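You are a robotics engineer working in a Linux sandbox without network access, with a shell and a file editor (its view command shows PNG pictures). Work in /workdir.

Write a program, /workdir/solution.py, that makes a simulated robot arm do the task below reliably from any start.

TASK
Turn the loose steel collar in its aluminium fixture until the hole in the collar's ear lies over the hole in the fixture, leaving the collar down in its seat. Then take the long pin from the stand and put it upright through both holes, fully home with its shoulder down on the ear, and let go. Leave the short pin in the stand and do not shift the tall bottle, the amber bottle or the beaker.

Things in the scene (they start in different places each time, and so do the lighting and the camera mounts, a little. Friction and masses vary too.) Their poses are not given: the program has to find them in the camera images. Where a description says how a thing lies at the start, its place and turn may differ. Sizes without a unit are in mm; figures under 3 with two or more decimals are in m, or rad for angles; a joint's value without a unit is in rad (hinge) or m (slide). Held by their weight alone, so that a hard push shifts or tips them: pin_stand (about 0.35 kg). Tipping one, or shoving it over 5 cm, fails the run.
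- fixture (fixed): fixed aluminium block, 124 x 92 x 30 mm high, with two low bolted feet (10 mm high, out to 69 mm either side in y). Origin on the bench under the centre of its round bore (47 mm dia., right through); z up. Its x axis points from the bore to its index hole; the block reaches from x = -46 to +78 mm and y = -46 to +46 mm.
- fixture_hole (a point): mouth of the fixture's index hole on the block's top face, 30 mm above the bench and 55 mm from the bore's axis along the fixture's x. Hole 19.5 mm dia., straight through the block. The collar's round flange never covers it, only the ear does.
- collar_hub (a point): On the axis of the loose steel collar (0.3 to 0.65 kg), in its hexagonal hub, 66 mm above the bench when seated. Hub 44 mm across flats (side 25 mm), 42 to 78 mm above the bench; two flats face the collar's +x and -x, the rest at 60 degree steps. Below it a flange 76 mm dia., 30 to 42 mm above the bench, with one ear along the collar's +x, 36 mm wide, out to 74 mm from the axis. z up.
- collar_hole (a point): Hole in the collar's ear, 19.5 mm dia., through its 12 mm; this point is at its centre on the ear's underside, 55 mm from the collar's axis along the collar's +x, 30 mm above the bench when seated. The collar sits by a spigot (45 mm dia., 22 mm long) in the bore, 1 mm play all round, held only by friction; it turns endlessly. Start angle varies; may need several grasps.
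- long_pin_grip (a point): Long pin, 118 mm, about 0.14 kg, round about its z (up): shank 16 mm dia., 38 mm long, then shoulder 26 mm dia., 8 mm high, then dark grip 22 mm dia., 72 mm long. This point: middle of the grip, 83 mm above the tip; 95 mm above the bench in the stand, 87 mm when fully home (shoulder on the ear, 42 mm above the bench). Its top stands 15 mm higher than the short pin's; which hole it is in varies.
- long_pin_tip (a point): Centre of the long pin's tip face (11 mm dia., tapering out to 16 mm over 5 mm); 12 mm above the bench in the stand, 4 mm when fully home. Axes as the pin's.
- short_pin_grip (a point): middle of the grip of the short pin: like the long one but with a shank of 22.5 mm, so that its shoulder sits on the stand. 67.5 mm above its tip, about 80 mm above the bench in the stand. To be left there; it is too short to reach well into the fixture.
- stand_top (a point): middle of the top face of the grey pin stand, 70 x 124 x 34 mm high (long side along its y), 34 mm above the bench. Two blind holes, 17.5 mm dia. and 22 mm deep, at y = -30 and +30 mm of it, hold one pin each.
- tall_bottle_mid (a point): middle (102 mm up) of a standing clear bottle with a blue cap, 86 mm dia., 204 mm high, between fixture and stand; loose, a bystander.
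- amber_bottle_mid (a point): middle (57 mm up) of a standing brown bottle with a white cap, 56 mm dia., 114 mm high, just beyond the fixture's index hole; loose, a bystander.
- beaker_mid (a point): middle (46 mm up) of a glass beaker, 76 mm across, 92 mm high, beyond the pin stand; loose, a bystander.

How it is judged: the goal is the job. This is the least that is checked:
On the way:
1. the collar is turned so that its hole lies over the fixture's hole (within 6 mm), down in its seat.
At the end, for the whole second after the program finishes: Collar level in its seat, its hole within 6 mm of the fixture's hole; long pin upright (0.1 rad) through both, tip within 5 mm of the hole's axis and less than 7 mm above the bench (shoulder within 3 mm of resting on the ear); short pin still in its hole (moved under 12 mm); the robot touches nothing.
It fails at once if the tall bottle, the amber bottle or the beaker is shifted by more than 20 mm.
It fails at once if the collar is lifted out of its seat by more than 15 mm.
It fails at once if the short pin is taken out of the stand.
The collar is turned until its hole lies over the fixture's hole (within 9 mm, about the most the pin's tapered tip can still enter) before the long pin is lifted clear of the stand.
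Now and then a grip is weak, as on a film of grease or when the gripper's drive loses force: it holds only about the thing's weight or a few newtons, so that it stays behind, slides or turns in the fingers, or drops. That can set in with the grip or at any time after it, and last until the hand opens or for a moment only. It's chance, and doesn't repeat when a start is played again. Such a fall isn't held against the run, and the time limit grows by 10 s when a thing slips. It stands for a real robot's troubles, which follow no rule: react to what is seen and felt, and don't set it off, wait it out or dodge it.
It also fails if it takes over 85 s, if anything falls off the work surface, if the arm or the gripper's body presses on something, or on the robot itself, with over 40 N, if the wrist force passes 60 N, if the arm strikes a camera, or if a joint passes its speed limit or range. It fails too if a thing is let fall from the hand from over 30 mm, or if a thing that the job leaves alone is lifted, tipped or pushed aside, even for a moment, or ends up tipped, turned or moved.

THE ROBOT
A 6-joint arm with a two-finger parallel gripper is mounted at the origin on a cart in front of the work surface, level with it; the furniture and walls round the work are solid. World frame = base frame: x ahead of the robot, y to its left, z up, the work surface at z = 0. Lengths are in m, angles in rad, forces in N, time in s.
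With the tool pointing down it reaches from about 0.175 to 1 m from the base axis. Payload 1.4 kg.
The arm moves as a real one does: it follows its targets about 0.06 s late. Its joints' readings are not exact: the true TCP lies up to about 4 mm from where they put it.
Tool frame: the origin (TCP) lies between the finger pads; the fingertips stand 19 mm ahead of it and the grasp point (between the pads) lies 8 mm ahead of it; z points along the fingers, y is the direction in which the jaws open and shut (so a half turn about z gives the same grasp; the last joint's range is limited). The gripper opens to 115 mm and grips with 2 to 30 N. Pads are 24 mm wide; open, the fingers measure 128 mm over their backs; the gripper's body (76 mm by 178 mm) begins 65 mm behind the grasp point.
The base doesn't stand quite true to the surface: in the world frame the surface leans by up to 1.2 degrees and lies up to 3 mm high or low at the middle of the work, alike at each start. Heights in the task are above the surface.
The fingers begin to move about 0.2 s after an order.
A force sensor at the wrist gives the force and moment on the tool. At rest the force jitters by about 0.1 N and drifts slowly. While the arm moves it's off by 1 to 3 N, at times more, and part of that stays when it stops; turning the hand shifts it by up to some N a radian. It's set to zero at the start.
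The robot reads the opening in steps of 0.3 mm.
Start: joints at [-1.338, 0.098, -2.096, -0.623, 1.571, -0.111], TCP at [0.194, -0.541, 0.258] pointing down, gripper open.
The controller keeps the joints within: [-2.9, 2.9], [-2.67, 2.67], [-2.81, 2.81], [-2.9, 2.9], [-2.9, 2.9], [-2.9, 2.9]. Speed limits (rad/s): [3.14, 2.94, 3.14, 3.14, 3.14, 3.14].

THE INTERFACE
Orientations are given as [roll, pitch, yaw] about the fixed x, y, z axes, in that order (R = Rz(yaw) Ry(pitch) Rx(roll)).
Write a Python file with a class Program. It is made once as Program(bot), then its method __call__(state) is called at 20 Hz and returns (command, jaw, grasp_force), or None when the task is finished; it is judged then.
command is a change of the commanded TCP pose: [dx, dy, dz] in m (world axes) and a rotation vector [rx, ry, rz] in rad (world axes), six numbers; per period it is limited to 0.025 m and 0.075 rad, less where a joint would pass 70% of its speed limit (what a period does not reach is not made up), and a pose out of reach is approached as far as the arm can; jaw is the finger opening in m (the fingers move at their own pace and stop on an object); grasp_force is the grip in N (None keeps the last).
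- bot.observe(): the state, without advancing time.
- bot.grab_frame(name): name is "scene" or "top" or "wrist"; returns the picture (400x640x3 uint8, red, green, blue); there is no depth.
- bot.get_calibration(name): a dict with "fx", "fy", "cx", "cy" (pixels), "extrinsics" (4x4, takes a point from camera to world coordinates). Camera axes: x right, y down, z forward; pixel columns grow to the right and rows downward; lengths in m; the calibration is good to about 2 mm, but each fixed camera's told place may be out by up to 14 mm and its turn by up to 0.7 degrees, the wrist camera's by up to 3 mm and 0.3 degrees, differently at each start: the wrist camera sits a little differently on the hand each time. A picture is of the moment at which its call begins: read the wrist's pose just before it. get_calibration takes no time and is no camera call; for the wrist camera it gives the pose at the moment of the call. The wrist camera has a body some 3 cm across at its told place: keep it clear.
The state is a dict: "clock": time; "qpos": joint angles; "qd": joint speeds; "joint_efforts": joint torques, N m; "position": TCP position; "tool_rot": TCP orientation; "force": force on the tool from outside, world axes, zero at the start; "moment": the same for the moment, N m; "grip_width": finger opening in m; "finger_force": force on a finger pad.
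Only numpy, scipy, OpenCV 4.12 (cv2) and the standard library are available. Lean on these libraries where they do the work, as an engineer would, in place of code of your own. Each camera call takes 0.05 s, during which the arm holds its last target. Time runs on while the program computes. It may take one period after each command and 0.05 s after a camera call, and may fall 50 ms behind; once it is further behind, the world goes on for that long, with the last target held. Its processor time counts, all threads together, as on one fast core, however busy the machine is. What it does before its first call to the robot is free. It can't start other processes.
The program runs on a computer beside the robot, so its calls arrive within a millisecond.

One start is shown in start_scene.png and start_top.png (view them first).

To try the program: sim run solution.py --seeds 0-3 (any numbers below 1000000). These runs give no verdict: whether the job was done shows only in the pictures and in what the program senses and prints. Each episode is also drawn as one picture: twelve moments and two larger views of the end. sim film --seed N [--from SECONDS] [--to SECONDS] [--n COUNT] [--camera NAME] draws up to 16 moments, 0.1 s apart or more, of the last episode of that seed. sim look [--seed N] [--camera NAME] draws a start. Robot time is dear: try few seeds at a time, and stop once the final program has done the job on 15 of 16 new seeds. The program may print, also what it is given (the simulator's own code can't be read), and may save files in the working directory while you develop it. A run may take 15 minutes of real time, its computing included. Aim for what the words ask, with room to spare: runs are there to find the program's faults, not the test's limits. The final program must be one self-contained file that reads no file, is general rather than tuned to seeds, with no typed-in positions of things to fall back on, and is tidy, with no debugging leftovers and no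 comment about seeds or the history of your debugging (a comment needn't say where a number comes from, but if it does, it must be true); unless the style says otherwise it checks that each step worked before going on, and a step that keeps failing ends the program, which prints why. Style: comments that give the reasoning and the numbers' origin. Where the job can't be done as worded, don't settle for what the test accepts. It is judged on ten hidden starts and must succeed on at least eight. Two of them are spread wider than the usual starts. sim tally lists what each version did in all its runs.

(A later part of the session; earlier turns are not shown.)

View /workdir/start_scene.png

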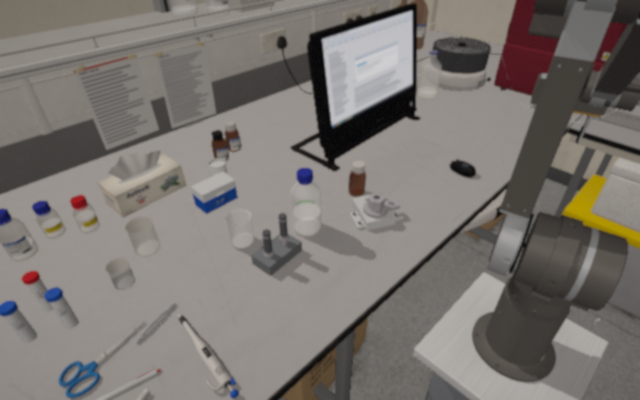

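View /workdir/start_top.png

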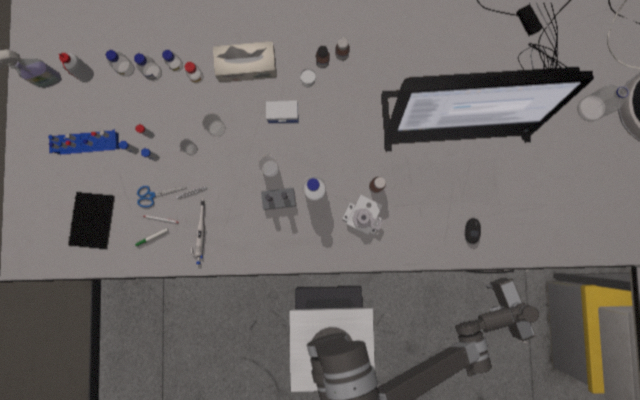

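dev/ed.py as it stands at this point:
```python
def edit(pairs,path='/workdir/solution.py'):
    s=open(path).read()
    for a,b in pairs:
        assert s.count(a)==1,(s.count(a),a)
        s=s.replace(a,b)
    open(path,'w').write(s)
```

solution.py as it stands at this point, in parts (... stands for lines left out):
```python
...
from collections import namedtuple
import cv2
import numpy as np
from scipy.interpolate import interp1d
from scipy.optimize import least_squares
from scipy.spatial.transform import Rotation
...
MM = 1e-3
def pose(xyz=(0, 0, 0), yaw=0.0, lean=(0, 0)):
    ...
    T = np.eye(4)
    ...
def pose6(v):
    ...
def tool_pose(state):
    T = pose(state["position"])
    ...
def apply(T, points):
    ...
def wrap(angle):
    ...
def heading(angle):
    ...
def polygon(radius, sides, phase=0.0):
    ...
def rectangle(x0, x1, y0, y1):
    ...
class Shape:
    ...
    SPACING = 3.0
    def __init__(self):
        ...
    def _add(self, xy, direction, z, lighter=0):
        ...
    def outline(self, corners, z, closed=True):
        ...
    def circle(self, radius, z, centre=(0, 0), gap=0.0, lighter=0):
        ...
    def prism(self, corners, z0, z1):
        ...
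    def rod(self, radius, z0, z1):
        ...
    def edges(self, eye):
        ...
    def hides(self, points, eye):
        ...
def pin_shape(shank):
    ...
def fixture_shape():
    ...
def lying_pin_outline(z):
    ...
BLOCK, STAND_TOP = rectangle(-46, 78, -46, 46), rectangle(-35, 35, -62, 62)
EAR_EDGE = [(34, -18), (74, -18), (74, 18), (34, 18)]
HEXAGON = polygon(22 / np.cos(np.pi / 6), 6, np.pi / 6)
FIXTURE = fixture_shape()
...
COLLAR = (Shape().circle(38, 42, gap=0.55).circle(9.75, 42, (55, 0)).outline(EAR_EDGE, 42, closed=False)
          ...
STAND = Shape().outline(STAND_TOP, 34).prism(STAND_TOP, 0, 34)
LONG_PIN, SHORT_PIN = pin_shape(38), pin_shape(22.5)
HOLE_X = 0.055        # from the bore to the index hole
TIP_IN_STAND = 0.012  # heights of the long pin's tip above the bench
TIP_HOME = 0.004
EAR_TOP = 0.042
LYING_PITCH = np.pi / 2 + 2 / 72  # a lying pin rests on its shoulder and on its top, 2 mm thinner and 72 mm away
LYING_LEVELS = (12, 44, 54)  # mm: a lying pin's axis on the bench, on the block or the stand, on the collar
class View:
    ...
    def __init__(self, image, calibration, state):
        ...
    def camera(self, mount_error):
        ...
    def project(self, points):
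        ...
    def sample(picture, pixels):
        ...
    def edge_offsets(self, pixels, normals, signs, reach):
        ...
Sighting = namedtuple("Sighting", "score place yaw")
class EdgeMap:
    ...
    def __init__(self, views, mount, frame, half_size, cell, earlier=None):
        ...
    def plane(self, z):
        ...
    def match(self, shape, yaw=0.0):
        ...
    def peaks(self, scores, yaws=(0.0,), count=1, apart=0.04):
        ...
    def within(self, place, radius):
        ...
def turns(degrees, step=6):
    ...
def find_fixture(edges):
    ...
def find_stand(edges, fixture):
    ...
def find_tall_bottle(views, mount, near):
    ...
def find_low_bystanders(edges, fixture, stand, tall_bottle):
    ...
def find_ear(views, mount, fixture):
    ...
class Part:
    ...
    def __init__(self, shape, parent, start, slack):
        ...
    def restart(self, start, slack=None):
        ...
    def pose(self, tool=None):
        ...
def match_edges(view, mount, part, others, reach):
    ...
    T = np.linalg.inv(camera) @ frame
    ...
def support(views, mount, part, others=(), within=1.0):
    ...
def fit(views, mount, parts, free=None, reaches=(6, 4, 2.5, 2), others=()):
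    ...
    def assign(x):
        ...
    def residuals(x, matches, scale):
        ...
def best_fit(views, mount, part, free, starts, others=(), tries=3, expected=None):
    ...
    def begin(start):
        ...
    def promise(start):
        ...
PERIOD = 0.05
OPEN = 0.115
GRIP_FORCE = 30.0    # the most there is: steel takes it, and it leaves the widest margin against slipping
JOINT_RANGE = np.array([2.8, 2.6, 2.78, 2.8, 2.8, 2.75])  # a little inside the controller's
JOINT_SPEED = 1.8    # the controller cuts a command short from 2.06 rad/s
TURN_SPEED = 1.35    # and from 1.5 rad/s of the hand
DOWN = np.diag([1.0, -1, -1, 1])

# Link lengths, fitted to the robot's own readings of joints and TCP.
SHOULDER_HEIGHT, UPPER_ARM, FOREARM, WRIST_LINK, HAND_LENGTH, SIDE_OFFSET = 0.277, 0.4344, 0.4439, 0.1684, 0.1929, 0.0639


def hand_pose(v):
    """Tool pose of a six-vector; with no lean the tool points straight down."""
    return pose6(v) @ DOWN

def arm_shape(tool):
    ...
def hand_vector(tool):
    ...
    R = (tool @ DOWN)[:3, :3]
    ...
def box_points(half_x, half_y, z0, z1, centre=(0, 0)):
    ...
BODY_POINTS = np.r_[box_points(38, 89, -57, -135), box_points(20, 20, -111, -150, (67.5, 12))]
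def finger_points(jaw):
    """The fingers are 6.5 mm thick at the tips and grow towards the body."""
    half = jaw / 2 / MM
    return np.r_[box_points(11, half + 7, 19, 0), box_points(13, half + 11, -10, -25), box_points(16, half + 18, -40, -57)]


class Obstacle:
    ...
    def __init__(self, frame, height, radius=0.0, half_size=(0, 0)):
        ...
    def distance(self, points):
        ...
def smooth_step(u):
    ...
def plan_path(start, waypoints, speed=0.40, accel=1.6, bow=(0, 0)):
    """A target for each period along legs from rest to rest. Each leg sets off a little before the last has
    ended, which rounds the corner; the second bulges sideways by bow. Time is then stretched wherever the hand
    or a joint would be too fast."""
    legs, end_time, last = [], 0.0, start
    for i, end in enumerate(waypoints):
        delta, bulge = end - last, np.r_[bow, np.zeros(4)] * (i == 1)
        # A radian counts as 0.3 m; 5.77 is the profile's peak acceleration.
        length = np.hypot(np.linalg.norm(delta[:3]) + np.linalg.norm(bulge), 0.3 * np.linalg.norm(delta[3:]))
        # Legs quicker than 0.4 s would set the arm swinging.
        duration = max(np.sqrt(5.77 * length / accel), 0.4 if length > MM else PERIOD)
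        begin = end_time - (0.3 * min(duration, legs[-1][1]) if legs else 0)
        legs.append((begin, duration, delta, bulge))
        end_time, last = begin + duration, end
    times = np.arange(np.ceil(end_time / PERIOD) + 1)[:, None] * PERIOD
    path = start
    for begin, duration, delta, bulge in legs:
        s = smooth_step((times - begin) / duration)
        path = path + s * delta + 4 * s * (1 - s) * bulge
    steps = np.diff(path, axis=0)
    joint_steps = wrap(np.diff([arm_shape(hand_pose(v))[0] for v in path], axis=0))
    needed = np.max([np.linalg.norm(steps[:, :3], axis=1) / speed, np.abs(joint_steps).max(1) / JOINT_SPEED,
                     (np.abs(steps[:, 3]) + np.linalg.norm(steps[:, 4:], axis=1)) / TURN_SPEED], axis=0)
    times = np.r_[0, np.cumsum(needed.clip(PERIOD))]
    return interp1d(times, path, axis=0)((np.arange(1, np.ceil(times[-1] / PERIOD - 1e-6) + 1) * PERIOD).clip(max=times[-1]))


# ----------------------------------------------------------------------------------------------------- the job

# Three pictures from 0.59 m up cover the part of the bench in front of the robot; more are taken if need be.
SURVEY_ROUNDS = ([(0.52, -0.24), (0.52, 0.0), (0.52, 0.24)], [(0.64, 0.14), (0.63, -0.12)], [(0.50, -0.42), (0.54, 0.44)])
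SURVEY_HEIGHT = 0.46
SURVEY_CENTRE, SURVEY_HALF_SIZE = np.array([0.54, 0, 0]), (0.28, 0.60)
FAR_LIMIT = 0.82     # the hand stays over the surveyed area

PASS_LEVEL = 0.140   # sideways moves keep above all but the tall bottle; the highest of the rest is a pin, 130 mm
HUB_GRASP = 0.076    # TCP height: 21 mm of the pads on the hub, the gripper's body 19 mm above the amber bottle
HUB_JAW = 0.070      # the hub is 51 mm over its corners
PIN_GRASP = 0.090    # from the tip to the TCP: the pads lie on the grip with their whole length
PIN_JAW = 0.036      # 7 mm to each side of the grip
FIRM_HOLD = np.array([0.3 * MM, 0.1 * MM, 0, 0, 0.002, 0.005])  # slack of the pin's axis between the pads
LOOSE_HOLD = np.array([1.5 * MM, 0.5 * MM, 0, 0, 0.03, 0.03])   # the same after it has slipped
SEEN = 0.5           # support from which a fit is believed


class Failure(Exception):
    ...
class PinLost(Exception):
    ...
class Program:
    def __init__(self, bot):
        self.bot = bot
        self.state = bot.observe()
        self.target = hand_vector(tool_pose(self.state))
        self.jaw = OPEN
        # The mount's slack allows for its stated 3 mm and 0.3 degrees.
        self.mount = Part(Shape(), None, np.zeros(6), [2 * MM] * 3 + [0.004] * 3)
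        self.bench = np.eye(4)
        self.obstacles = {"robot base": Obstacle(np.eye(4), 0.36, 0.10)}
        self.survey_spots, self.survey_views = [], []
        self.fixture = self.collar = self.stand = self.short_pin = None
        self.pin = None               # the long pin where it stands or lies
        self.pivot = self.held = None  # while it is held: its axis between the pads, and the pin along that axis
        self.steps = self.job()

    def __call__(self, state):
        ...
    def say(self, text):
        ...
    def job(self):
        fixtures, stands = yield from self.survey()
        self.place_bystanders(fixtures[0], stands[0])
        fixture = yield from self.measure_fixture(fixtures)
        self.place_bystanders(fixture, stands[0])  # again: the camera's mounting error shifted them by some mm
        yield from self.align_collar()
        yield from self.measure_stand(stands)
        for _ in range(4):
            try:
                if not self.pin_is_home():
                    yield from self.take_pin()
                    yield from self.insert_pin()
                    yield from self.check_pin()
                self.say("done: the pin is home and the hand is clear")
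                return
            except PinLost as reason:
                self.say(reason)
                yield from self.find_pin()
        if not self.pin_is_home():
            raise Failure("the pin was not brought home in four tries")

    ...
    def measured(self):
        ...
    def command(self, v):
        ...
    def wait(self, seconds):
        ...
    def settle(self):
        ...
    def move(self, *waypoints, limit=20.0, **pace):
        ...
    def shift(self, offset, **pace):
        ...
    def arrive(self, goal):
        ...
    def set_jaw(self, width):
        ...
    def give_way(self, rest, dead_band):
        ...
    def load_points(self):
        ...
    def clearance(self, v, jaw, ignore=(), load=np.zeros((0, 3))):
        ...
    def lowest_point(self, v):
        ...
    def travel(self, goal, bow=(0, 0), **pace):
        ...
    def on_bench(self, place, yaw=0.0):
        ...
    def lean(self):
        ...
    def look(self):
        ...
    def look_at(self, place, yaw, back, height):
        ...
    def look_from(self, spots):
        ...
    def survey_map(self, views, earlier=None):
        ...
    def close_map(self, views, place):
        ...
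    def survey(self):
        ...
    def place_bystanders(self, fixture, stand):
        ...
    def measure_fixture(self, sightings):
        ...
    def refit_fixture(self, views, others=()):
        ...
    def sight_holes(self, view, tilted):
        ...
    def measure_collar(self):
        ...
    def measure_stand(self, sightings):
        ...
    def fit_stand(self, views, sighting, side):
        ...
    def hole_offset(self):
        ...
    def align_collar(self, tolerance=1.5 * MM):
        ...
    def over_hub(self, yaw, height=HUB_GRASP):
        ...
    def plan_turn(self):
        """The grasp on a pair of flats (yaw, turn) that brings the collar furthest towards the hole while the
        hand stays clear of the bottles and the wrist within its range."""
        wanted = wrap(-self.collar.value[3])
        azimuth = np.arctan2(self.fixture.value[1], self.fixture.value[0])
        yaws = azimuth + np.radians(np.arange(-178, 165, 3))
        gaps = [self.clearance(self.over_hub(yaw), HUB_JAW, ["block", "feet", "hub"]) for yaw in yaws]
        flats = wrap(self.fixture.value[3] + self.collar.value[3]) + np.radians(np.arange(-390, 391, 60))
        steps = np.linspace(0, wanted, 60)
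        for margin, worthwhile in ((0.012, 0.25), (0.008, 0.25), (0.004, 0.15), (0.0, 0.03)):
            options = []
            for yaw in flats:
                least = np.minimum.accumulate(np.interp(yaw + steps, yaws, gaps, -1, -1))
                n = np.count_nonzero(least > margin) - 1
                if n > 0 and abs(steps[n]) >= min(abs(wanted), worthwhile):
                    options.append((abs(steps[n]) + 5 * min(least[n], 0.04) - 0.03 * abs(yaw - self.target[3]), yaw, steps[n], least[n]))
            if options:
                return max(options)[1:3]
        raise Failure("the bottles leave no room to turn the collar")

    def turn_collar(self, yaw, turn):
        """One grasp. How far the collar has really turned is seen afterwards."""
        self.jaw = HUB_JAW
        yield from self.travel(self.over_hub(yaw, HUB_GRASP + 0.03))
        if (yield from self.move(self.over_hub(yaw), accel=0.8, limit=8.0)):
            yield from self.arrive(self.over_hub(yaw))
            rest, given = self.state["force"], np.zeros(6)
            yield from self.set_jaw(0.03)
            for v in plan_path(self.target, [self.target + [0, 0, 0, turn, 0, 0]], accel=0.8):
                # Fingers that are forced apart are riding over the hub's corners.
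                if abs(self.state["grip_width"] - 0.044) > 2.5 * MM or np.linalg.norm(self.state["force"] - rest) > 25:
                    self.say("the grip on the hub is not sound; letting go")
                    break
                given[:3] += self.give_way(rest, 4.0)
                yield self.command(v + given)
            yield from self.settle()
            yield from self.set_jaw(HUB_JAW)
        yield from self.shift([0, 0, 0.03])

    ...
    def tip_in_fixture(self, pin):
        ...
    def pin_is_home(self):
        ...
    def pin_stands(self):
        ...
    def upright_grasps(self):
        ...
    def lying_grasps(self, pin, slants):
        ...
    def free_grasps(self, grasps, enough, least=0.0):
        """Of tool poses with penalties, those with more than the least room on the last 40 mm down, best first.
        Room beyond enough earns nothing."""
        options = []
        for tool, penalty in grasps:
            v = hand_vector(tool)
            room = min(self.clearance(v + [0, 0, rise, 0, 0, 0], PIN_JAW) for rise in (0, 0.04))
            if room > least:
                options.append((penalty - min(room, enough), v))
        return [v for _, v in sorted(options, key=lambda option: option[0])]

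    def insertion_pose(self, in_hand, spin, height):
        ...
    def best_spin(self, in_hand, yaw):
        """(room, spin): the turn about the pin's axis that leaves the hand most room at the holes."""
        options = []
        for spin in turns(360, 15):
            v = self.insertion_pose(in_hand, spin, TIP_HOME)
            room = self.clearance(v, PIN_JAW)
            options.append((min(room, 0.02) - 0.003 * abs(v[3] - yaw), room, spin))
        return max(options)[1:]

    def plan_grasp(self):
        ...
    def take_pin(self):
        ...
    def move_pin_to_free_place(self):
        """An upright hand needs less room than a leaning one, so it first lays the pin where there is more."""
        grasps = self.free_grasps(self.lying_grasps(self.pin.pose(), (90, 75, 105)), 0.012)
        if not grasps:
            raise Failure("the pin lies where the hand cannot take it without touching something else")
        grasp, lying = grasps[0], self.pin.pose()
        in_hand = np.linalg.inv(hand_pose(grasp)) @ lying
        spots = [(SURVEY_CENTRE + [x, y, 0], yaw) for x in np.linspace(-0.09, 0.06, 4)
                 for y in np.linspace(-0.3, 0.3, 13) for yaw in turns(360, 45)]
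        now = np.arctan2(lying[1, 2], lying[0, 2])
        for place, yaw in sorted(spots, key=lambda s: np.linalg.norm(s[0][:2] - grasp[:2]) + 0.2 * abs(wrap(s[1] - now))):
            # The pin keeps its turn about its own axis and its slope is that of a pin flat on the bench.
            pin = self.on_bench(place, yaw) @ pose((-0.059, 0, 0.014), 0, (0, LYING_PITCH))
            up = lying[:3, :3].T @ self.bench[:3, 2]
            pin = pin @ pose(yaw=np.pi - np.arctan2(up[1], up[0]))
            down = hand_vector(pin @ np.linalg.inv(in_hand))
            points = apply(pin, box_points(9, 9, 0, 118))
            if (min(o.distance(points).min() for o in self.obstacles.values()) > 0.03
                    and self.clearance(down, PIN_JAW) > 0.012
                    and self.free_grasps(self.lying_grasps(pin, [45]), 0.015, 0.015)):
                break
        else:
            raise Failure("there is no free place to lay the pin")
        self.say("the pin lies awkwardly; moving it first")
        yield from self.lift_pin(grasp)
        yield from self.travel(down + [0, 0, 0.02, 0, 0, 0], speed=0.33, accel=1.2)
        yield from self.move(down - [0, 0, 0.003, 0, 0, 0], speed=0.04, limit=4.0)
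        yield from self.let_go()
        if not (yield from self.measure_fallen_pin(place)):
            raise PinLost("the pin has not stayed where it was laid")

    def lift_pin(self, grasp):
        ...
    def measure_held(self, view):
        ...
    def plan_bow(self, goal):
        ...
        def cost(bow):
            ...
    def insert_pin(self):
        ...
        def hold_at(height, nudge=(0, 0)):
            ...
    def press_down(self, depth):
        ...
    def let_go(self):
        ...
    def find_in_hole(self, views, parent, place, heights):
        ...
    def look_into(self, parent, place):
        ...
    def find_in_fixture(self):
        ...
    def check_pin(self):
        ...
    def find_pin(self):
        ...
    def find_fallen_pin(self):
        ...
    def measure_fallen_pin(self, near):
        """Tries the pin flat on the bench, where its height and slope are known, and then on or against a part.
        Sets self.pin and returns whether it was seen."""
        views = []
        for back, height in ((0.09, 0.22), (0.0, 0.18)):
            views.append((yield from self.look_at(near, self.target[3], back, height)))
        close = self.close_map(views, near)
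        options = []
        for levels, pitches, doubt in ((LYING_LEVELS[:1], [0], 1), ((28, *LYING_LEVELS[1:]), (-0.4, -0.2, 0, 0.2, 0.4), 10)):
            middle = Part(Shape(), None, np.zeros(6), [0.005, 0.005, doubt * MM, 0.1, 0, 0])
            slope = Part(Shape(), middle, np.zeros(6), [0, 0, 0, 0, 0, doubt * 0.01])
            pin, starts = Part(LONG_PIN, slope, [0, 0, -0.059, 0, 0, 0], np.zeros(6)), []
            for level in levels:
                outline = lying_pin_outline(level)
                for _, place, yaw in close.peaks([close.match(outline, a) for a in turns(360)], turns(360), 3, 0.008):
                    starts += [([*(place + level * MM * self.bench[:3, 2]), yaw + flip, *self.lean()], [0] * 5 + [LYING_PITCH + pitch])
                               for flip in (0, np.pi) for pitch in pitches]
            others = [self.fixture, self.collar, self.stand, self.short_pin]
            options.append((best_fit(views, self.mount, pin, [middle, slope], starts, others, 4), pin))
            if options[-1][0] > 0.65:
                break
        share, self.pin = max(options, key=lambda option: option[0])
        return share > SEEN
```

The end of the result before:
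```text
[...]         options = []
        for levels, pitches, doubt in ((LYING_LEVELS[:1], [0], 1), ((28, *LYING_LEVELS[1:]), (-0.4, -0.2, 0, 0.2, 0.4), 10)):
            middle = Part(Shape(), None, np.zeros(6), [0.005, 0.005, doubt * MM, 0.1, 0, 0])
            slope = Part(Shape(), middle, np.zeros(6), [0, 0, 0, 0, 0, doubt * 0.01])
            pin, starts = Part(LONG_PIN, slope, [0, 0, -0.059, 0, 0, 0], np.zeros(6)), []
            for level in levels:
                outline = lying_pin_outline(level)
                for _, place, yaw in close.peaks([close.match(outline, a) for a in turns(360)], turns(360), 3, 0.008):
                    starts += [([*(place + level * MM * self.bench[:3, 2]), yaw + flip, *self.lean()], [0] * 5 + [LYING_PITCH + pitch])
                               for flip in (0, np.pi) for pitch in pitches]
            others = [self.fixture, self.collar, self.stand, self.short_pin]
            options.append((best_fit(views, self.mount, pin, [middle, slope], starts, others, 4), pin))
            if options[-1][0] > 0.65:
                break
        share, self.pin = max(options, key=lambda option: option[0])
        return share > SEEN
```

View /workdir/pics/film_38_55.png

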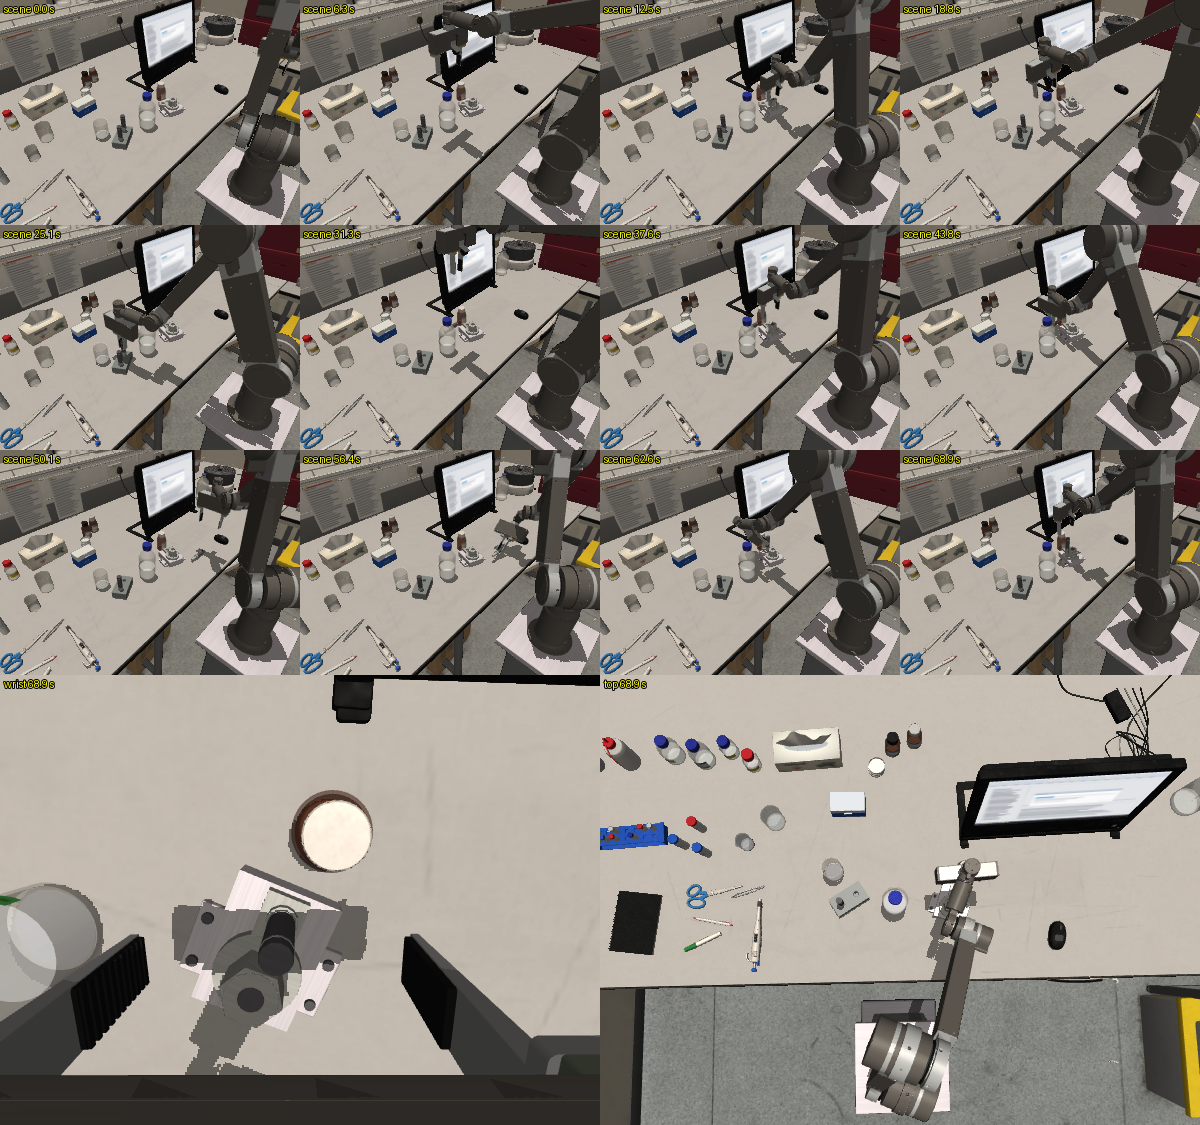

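```bash
cd /workdir/dev; python3 - <<'E'
from ed import edit
edit([
("speed=0.04, limit=4.0","speed=0.02, limit=4.0"),
("                given[:3] += self.give_way(rest, 4.0)\n","                # Bounded, so that a drifting sensor cannot lift the collar.\n                given[:3] = np.clip(given[:3] + self.give_way(rest, 4.0), -3 * MM, 3 * MM)\n"),
("the pads lie on the grip with their whole length","the pin can slide 47 mm before it leaves the pads"),
('self.say("done: the pin is home and the hand is clear")','self.say(f"done: the pin is seen with its tip {self.pin.value[2] / MM:.0f} mm above the bench")'),
("SURVEY_ROUNDS = ([(0.52, -0.24), (0.52, 0.0), (0.52, 0.24)], [(0.64, 0.14), (0.63, -0.12)], [(0.50, -0.42), (0.54, 0.44)])",
 "SURVEY_ROUNDS = ([(0.52, -0.24), (0.52, 0.0), (0.52, 0.24)],\n                 [(0.64, 0.14), (0.63, -0.12)],\n                 [(0.50, -0.42), (0.54, 0.44)])"),
("SHOULDER_HEIGHT, UPPER_ARM, FOREARM, WRIST_LINK, HAND_LENGTH, SIDE_OFFSET = 0.277, 0.4344, 0.4439, 0.1684, 0.1929, 0.0639",
 "SHOULDER_HEIGHT, UPPER_ARM, FOREARM = 0.277, 0.4344, 0.4439\nWRIST_LINK, HAND_LENGTH, SIDE_OFFSET = 0.1684, 0.1929, 0.0639"),
("box_points(13, half + 11, -10, -25), box","box_points(13, half + 11, -10, -25),\n                 box"),
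("    return interp1d(times, path, axis=0)((np.arange(1, np.ceil(times[-1] / PERIOD - 1e-6) + 1) * PERIOD).clip(max=times[-1]))",
 "    periods = np.arange(1, np.ceil(times[-1] / PERIOD - 1e-6) + 1) * PERIOD\n    return interp1d(times, path, axis=0)(periods.clip(max=times[-1]))"),
("""                    options.append((abs(steps[n]) + 5 * min(least[n], 0.04) - 0.03 * abs(yaw - self.target[3]), yaw, steps[n], least[n]))
""","""                    merit = abs(steps[n]) + 5 * min(least[n], 0.04) - 0.03 * abs(yaw - self.target[3])
                    options.append((merit, yaw, steps[n]))
"""),
("max(options)[1:3]","max(options)[1:]"),
("""        for place, yaw in sorted(spots, key=lambda s: np.linalg.norm(s[0][:2] - grasp[:2]) + 0.2 * abs(wrap(s[1] - now))):
""","""        spots.sort(key=lambda spot: np.linalg.norm(spot[0][:2] - grasp[:2]) + 0.2 * abs(wrap(spot[1] - now)))
        up = lying[:3, :3].T @ self.bench[:3, 2]
        for place, yaw in spots:
"""),
("""            up = lying[:3, :3].T @ self.bench[:3, 2]
            pin = pin""","            pin = pin"),
("""        options = []
        for levels, pitches, doubt in ((LYING_LEVELS[:1], [0], 1), ((28, *LYING_LEVELS[1:]), (-0.4, -0.2, 0, 0.2, 0.4), 10)):
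""","""        flat = LYING_LEVELS[:1], [0], 1
        propped = (28, *LYING_LEVELS[1:]), (-0.4, -0.2, 0, 0.2, 0.4), 10  # 28 mm: one end on the block
        options = []
        for levels, pitches, doubt in (flat, propped):
"""),
("""                    starts += [([*(place + level * MM * self.bench[:3, 2]), yaw + flip, *self.lean()], [0] * 5 + [LYING_PITCH + pitch])
""","""                    centre = place + level * MM * self.bench[:3, 2]
                    starts += [([*centre, yaw + flip, *self.lean()], [0, 0, 0, 0, 0, LYING_PITCH + pitch])
"""),
("        self.pin = None               # the","        self.pin = None                # the"),
])
E
cd ..; wc -l solution.py; awk 'length>120' solution.py; grep -E "^\s*(def|class) " solution.py | sort | uniq -d; python3 -m pyflakes solution.py; sed -n '/def sight_holes/,/def best_spin/p' solution.py
```

```bash
cd /workdir; sim run solution.py --seeds 100-107 | grep -v printed
```

```text
1284 solution.py
    def sight_holes(self, view, tilted):
        """Places the fixture in the picture that also shows the held pin, so that the errors of arm and camera
        cancel. With a tilted hand they reach several mm, which is 10 pixels from so near."""
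        self.fixture.restart(self.fixture.value, [3 * MM, 3 * MM, 3 * MM if tilted else MM, 0, 0, 0])
        shares = fit([view], self.mount, [self.fixture, self.collar], [self.fixture],
                     (14, 9, 5, 3, 2) if tilted else (5, 3, 2), [self.held])
        if np.mean(shares) < 0.8 * SEEN:
            self.fixture.restart(self.fixture.start)

    def measure_collar(self):
        """Views are added from other sides, which also moves the hand's shadow, until the ear is clear."""
        views, inward = [], -np.copysign(1.0, self.target[3])
        for turn in (0, inward, inward, inward):
            views.append((yield from self.look_at(self.fixture.value, self.target[3] + turn, 0.02, 0.17)))
            angle, sure = find_ear(views, self.mount, self.fixture)
            self.collar.restart([0, 0, 0, angle, 0, 0])
            if self.refit_fixture(views) and sure:
                return
        raise Failure("the collar cannot be made out in its seat")

    def measure_stand(self, sightings):
        """Tells the pins apart by fitting them both ways round. The 15 mm between their heights shows as several
        pixels in a slanted view; views are added until one way is clearly the better."""
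        for _, place, yaw in sightings:
            yaw, views = wrap(2 * yaw) / 2, []
            for turn, back, height in ((0, 0.02, 0.25), (0, -0.03, 0.18), (0.8, -0.03, 0.18), (-0.8, -0.03, 0.18)):
                views.append((yield from self.look_at(place, yaw + turn, back, height)))
                if len(views) < 2:
                    continue
                close = find_stand(self.close_map(views, place), self.fixture.value[:3])[0]
                worse, better = sorted((self.fit_stand(views, close, side) for side in (1, -1)), key=lambda f: f[0])
                if better[0] > SEEN and better[0] > worse[0] + 0.1:
                    _, self.stand, self.pin, self.short_pin = better
                    self.obstacles.update({"stand": Obstacle(self.stand.pose(), 0.034, half_size=(0.035, 0.062)),
                                           "short pin": Obstacle(self.short_pin.pose(), 0.103, 0.013)})
                    return
                if close.score < 0.35:
                    break
        raise Failure("the stand was not found, or its pins cannot be told apart")

    def fit_stand(self, views, sighting, side):
        """(the pins' support, stand, long pin, short pin) with the long pin on one side of the stand."""
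        stand = Part(STAND, None, [*sighting.place, sighting.yaw, *self.lean()], [0.02, 0.02, 0.005, 0.2, 0.003, 0.003])
        pins = [Part(shape, stand, [0, y, TIP_IN_STAND, 0, 0, 0], [0.5 * MM, 0.5 * MM, 0, 0, 0.005, 0.005])
                for shape, y in ((LONG_PIN, side * 0.030), (SHORT_PIN, -side * 0.030))]
        fit(views, self.mount, [stand], reaches=(6, 4), others=pins)
        shares = fit(views, self.mount, [stand, *pins], reaches=(3, 2))
        return np.mean(shares[1:]), stand, *pins

    # -------------------------------------------------------------------------------------------- the collar

    def hole_offset(self):
        """From the fixture's hole to the ear's, in the fixture's frame."""
        return apply(pose6(self.collar.value), [HOLE_X, 0, 0]) - [HOLE_X, 0, 0]

    def align_collar(self, tolerance=1.5 * MM):
        """The pin has 1.75 mm of room in each hole. The collar's 1 mm of play cannot be turned away."""
        for grasps in range(9):
            offset = np.linalg.norm(self.hole_offset())
            if offset < tolerance or (offset < 2.5 * MM and abs(wrap(self.collar.value[3])) < 0.015):
                self.say(f"the holes are {offset / MM:.1f} mm apart after {grasps} grasp(s)")
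                return
            yield from self.turn_collar(*self.plan_turn())
            yield from self.measure_collar()
        raise Failure("the collar's hole would not come over the fixture's")

    def over_hub(self, yaw, height=HUB_GRASP):
        return np.r_[apply(self.fixture.pose(), [0, 0, height]), yaw, self.lean()]

    def plan_turn(self):
        """The grasp on a pair of flats (yaw, turn) that brings the collar furthest towards the hole while the
        hand stays clear of the bottles and the wrist within its range."""
        wanted = wrap(-self.collar.value[3])
        azimuth = np.arctan2(self.fixture.value[1], self.fixture.value[0])
        yaws = azimuth + np.radians(np.arange(-178, 165, 3))
        gaps = [self.clearance(self.over_hub(yaw), HUB_JAW, ["block", "feet", "hub"]) for yaw in yaws]
        flats = wrap(self.fixture.value[3] + self.collar.value[3]) + np.radians(np.arange(-390, 391, 60))
        steps = np.linspace(0, wanted, 60)
        for margin, worthwhile in ((0.012, 0.25), (0.008, 0.25), (0.004, 0.15), (0.0, 0.03)):
            options = []
            for yaw in flats:
                least = np.minimum.accumulate(np.interp(yaw + steps, yaws, gaps, -1, -1))
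                n = np.count_nonzero(least > margin) - 1
                if n > 0 and abs(steps[n]) >= min(abs(wanted), worthwhile):
                    merit = abs(steps[n]) + 5 * min(least[n], 0.04) - 0.03 * abs(yaw - self.target[3])
                    options.append((merit, yaw, steps[n]))
            if options:
                return max(options)[1:]
        raise Failure("the bottles leave no room to turn the collar")

    def turn_collar(self, yaw, turn):
        """One grasp. How far the collar has really turned is seen afterwards."""
        self.jaw = HUB_JAW
        yield from self.travel(self.over_hub(yaw, HUB_GRASP + 0.03))
        if (yield from self.move(self.over_hub(yaw), accel=0.8, limit=8.0)):
            yield from self.arrive(self.over_hub(yaw))
            rest, given = self.state["force"], np.zeros(6)
            yield from self.set_jaw(0.03)
            for v in plan_path(self.target, [self.target + [0, 0, 0, turn, 0, 0]], accel=0.8):
                # Fingers that are forced apart are riding over the hub's corners.
                if abs(self.state["grip_width"] - 0.044) > 2.5 * MM or np.linalg.norm(self.state["force"] - rest) > 25:
                    self.say("the grip on the hub is not sound; letting go")
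                    break
                # Bounded, so that a drifting sensor cannot lift the collar.
                given[:3] = np.clip(given[:3] + self.give_way(rest, 4.0), -3 * MM, 3 * MM)
                yield self.command(v + given)
            yield from self.settle()
            yield from self.set_jaw(HUB_JAW)
        yield from self.shift([0, 0, 0.03])

    # ----------------------------------------------------------------------------------------------- the pin

    def tip_in_fixture(self, pin):
        """The pin's tip, measured from the bench under the index hole."""
        return (np.linalg.inv(self.fixture.pose()) @ pin.pose(tool_pose(self.state)))[:3, 3] - [HOLE_X, 0, 0]

    def pin_is_home(self):
        """Heights seen by the camera are good to a mm or two."""
        return self.pin.parent is self.fixture and self.pin.value[2] < TIP_HOME + 0.002

    def pin_stands(self):
        return self.pin.pose()[2, 2] > 0.9

    def upright_grasps(self):
        """Tool poses along the pin's axis, each with a penalty."""
        for spin in turns(360, 10):
            tool = self.pin.pose() @ pose((0, 0, PIN_GRASP), spin) @ DOWN
            yield tool, 0.003 * abs(hand_vector(tool)[3] - self.target[3])

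    def lying_grasps(self, pin, slants):
        """Tool poses, each with a penalty, at slants (degrees) to a lying pin's axis, the hand leaning towards
        the pin's top. The fingertips stay about 3 mm above what the pin lies on."""
        axis = pin[:3, 2]
        jaws = np.cross(axis, self.bench[:3, 2])
        jaws /= np.linalg.norm(jaws)
        up = np.cross(jaws, axis)
        for slant in np.radians(slants):
            z = -np.cos(slant) * axis - np.sin(slant) * up
            for along in (0.075, 0.090, 0.105, 0.062):
                for y in (jaws, -jaws):
                    tool = pose(apply(pin, [0, 0, along]) + 3 * MM * up - 0.012 * z)
                    tool[:3, :3] = np.c_[np.cross(y, z), y, z]
                    camera_sees_tip = tool[:3, 0] @ axis < 0
                    yield tool, 0.025 * slant + 0.1 * abs(along - 0.08) + 0.006 * (not camera_sees_tip)

    def free_grasps(self, grasps, enough, least=0.0):
        """Of tool poses with penalties, those with more than the least room on the last 40 mm down, best first.
        Room beyond enough earns nothing."""
        options = []
        for tool, penalty in grasps:
            v = hand_vector(tool)
            room = min(self.clearance(v + [0, 0, rise, 0, 0, 0], PIN_JAW) for rise in (0, 0.04))
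            if room > least:
                options.append((penalty - min(room, enough), v))
        return [v for _, v in sorted(options, key=lambda option: option[0])]

    def insertion_pose(self, in_hand, spin, height):
        """Hand pose that puts a pin, held as in_hand, upright over the holes with its tip at a height."""
        tip = self.hole_offset() / 2 + [HOLE_X, 0, height]
        return hand_vector(self.fixture.pose() @ pose(tip, spin) @ np.linalg.inv(in_hand))

    def best_spin(self, in_hand, yaw):
```

```text
seed 100: ran (48.87 s, 2.62 s of it while the program computed)
  peaks (forces smoothed over 0.04 s; joint_speed as a share of its limit): {'wrist_N': 7.09, 'joint_speed': 0.45}
     30.2 s  the holes are 0.3 mm apart after 3 grasp(s)
     47.0 s  done: the pin is seen with its tip 2 mm above the bench
seed 101: ran (40.24 s, 2.49 s of it while the program computed)
  peaks (forces smoothed over 0.04 s; joint_speed as a share of its limit): {'wrist_N': 11.53, 'joint_speed': 0.45}
     20.3 s  the holes are 0.4 mm apart after 1 grasp(s)
     38.4 s  done: the pin is seen with its tip 3 mm above the bench
seed 102: ran (37.83 s, 2.78 s of it while the program computed)
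  peaks (forces smoothed over 0.04 s; joint_speed as a share of its limit): {'wrist_N': 6.25, 'joint_speed': 0.45}
     17.5 s  the holes are 1.7 mm apart after 1 grasp(s)
     36.0 s  done: the pin is seen with its tip 2 mm above the bench
seed 103: ran (40.47 s, 2.52 s of it while the program computed)
  peaks (forces smoothed over 0.04 s; joint_speed as a share of its limit): {'wrist_N': 10.09, 'joint_speed': 0.44}
     19.1 s  the holes are 0.9 mm apart after 1 grasp(s)
     38.6 s  done: the pin is seen with its tip 4 mm above the bench
seed 104: ran (42.98 s, 2.52 s of it while the program computed)
  peaks (forces smoothed over 0.04 s; joint_speed as a share of its limit): {'wrist_N': 4.59, 'joint_speed': 0.45}
     22.6 s  the holes are 0.7 mm apart after 2 grasp(s)
     41.1 s  done: the pin is seen with its tip 2 mm above the bench
seed 105: ran (39.23 s, 2.58 s of it while the program computed)
  peaks (forces smoothed over 0.04 s; joint_speed as a share of its limit): {'wrist_N': 6.99, 'joint_speed': 0.58}
     17.5 s  the holes are 0.2 mm apart after 1 grasp(s)
     37.4 s  done: the pin is seen with its tip 2 mm above the bench
seed 106: ran (35.78 s, 2.38 s of it while the program computed)
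  peaks (forces smoothed over 0.04 s; joint_speed as a share of its limit): {'wrist_N': 7.6, 'joint_speed': 0.58}
     17.1 s  the holes are 0.6 mm apart after 1 grasp(s)
     34.0 s  done: the pin is seen with its tip 2 mm above the bench
seed 107: ran (38.91 s, 2.46 s of it while the program computed)
  peaks (forces smoothed over 0.04 s; joint_speed as a share of its limit): {'wrist_N': 7.34, 'joint_speed': 0.45}
     17.3 s  the holes are 0.9 mm apart after 1 grasp(s)
     37.0 s  done: the pin is seen with its tip 3 mm above the bench
seed 100 drawn, picture: /workdir/pics/film_47_100.png
seed 101 drawn, picture: /workdir/pics/film_47_101.png
seed 102 drawn, picture: /workdir/pics/film_47_102.png
seed 103 drawn, picture: /workdir/pics/film_47_103.png
seed 104 drawn, picture: /workdir/pics/film_47_104.png
seed 105 drawn, picture: /workdir/pics/film_47_105.png
seed 106 drawn, picture: /workdir/pics/film_47_106.png
seed 107 drawn, picture: /workdir/pics/film_47_107.png
8 run
```

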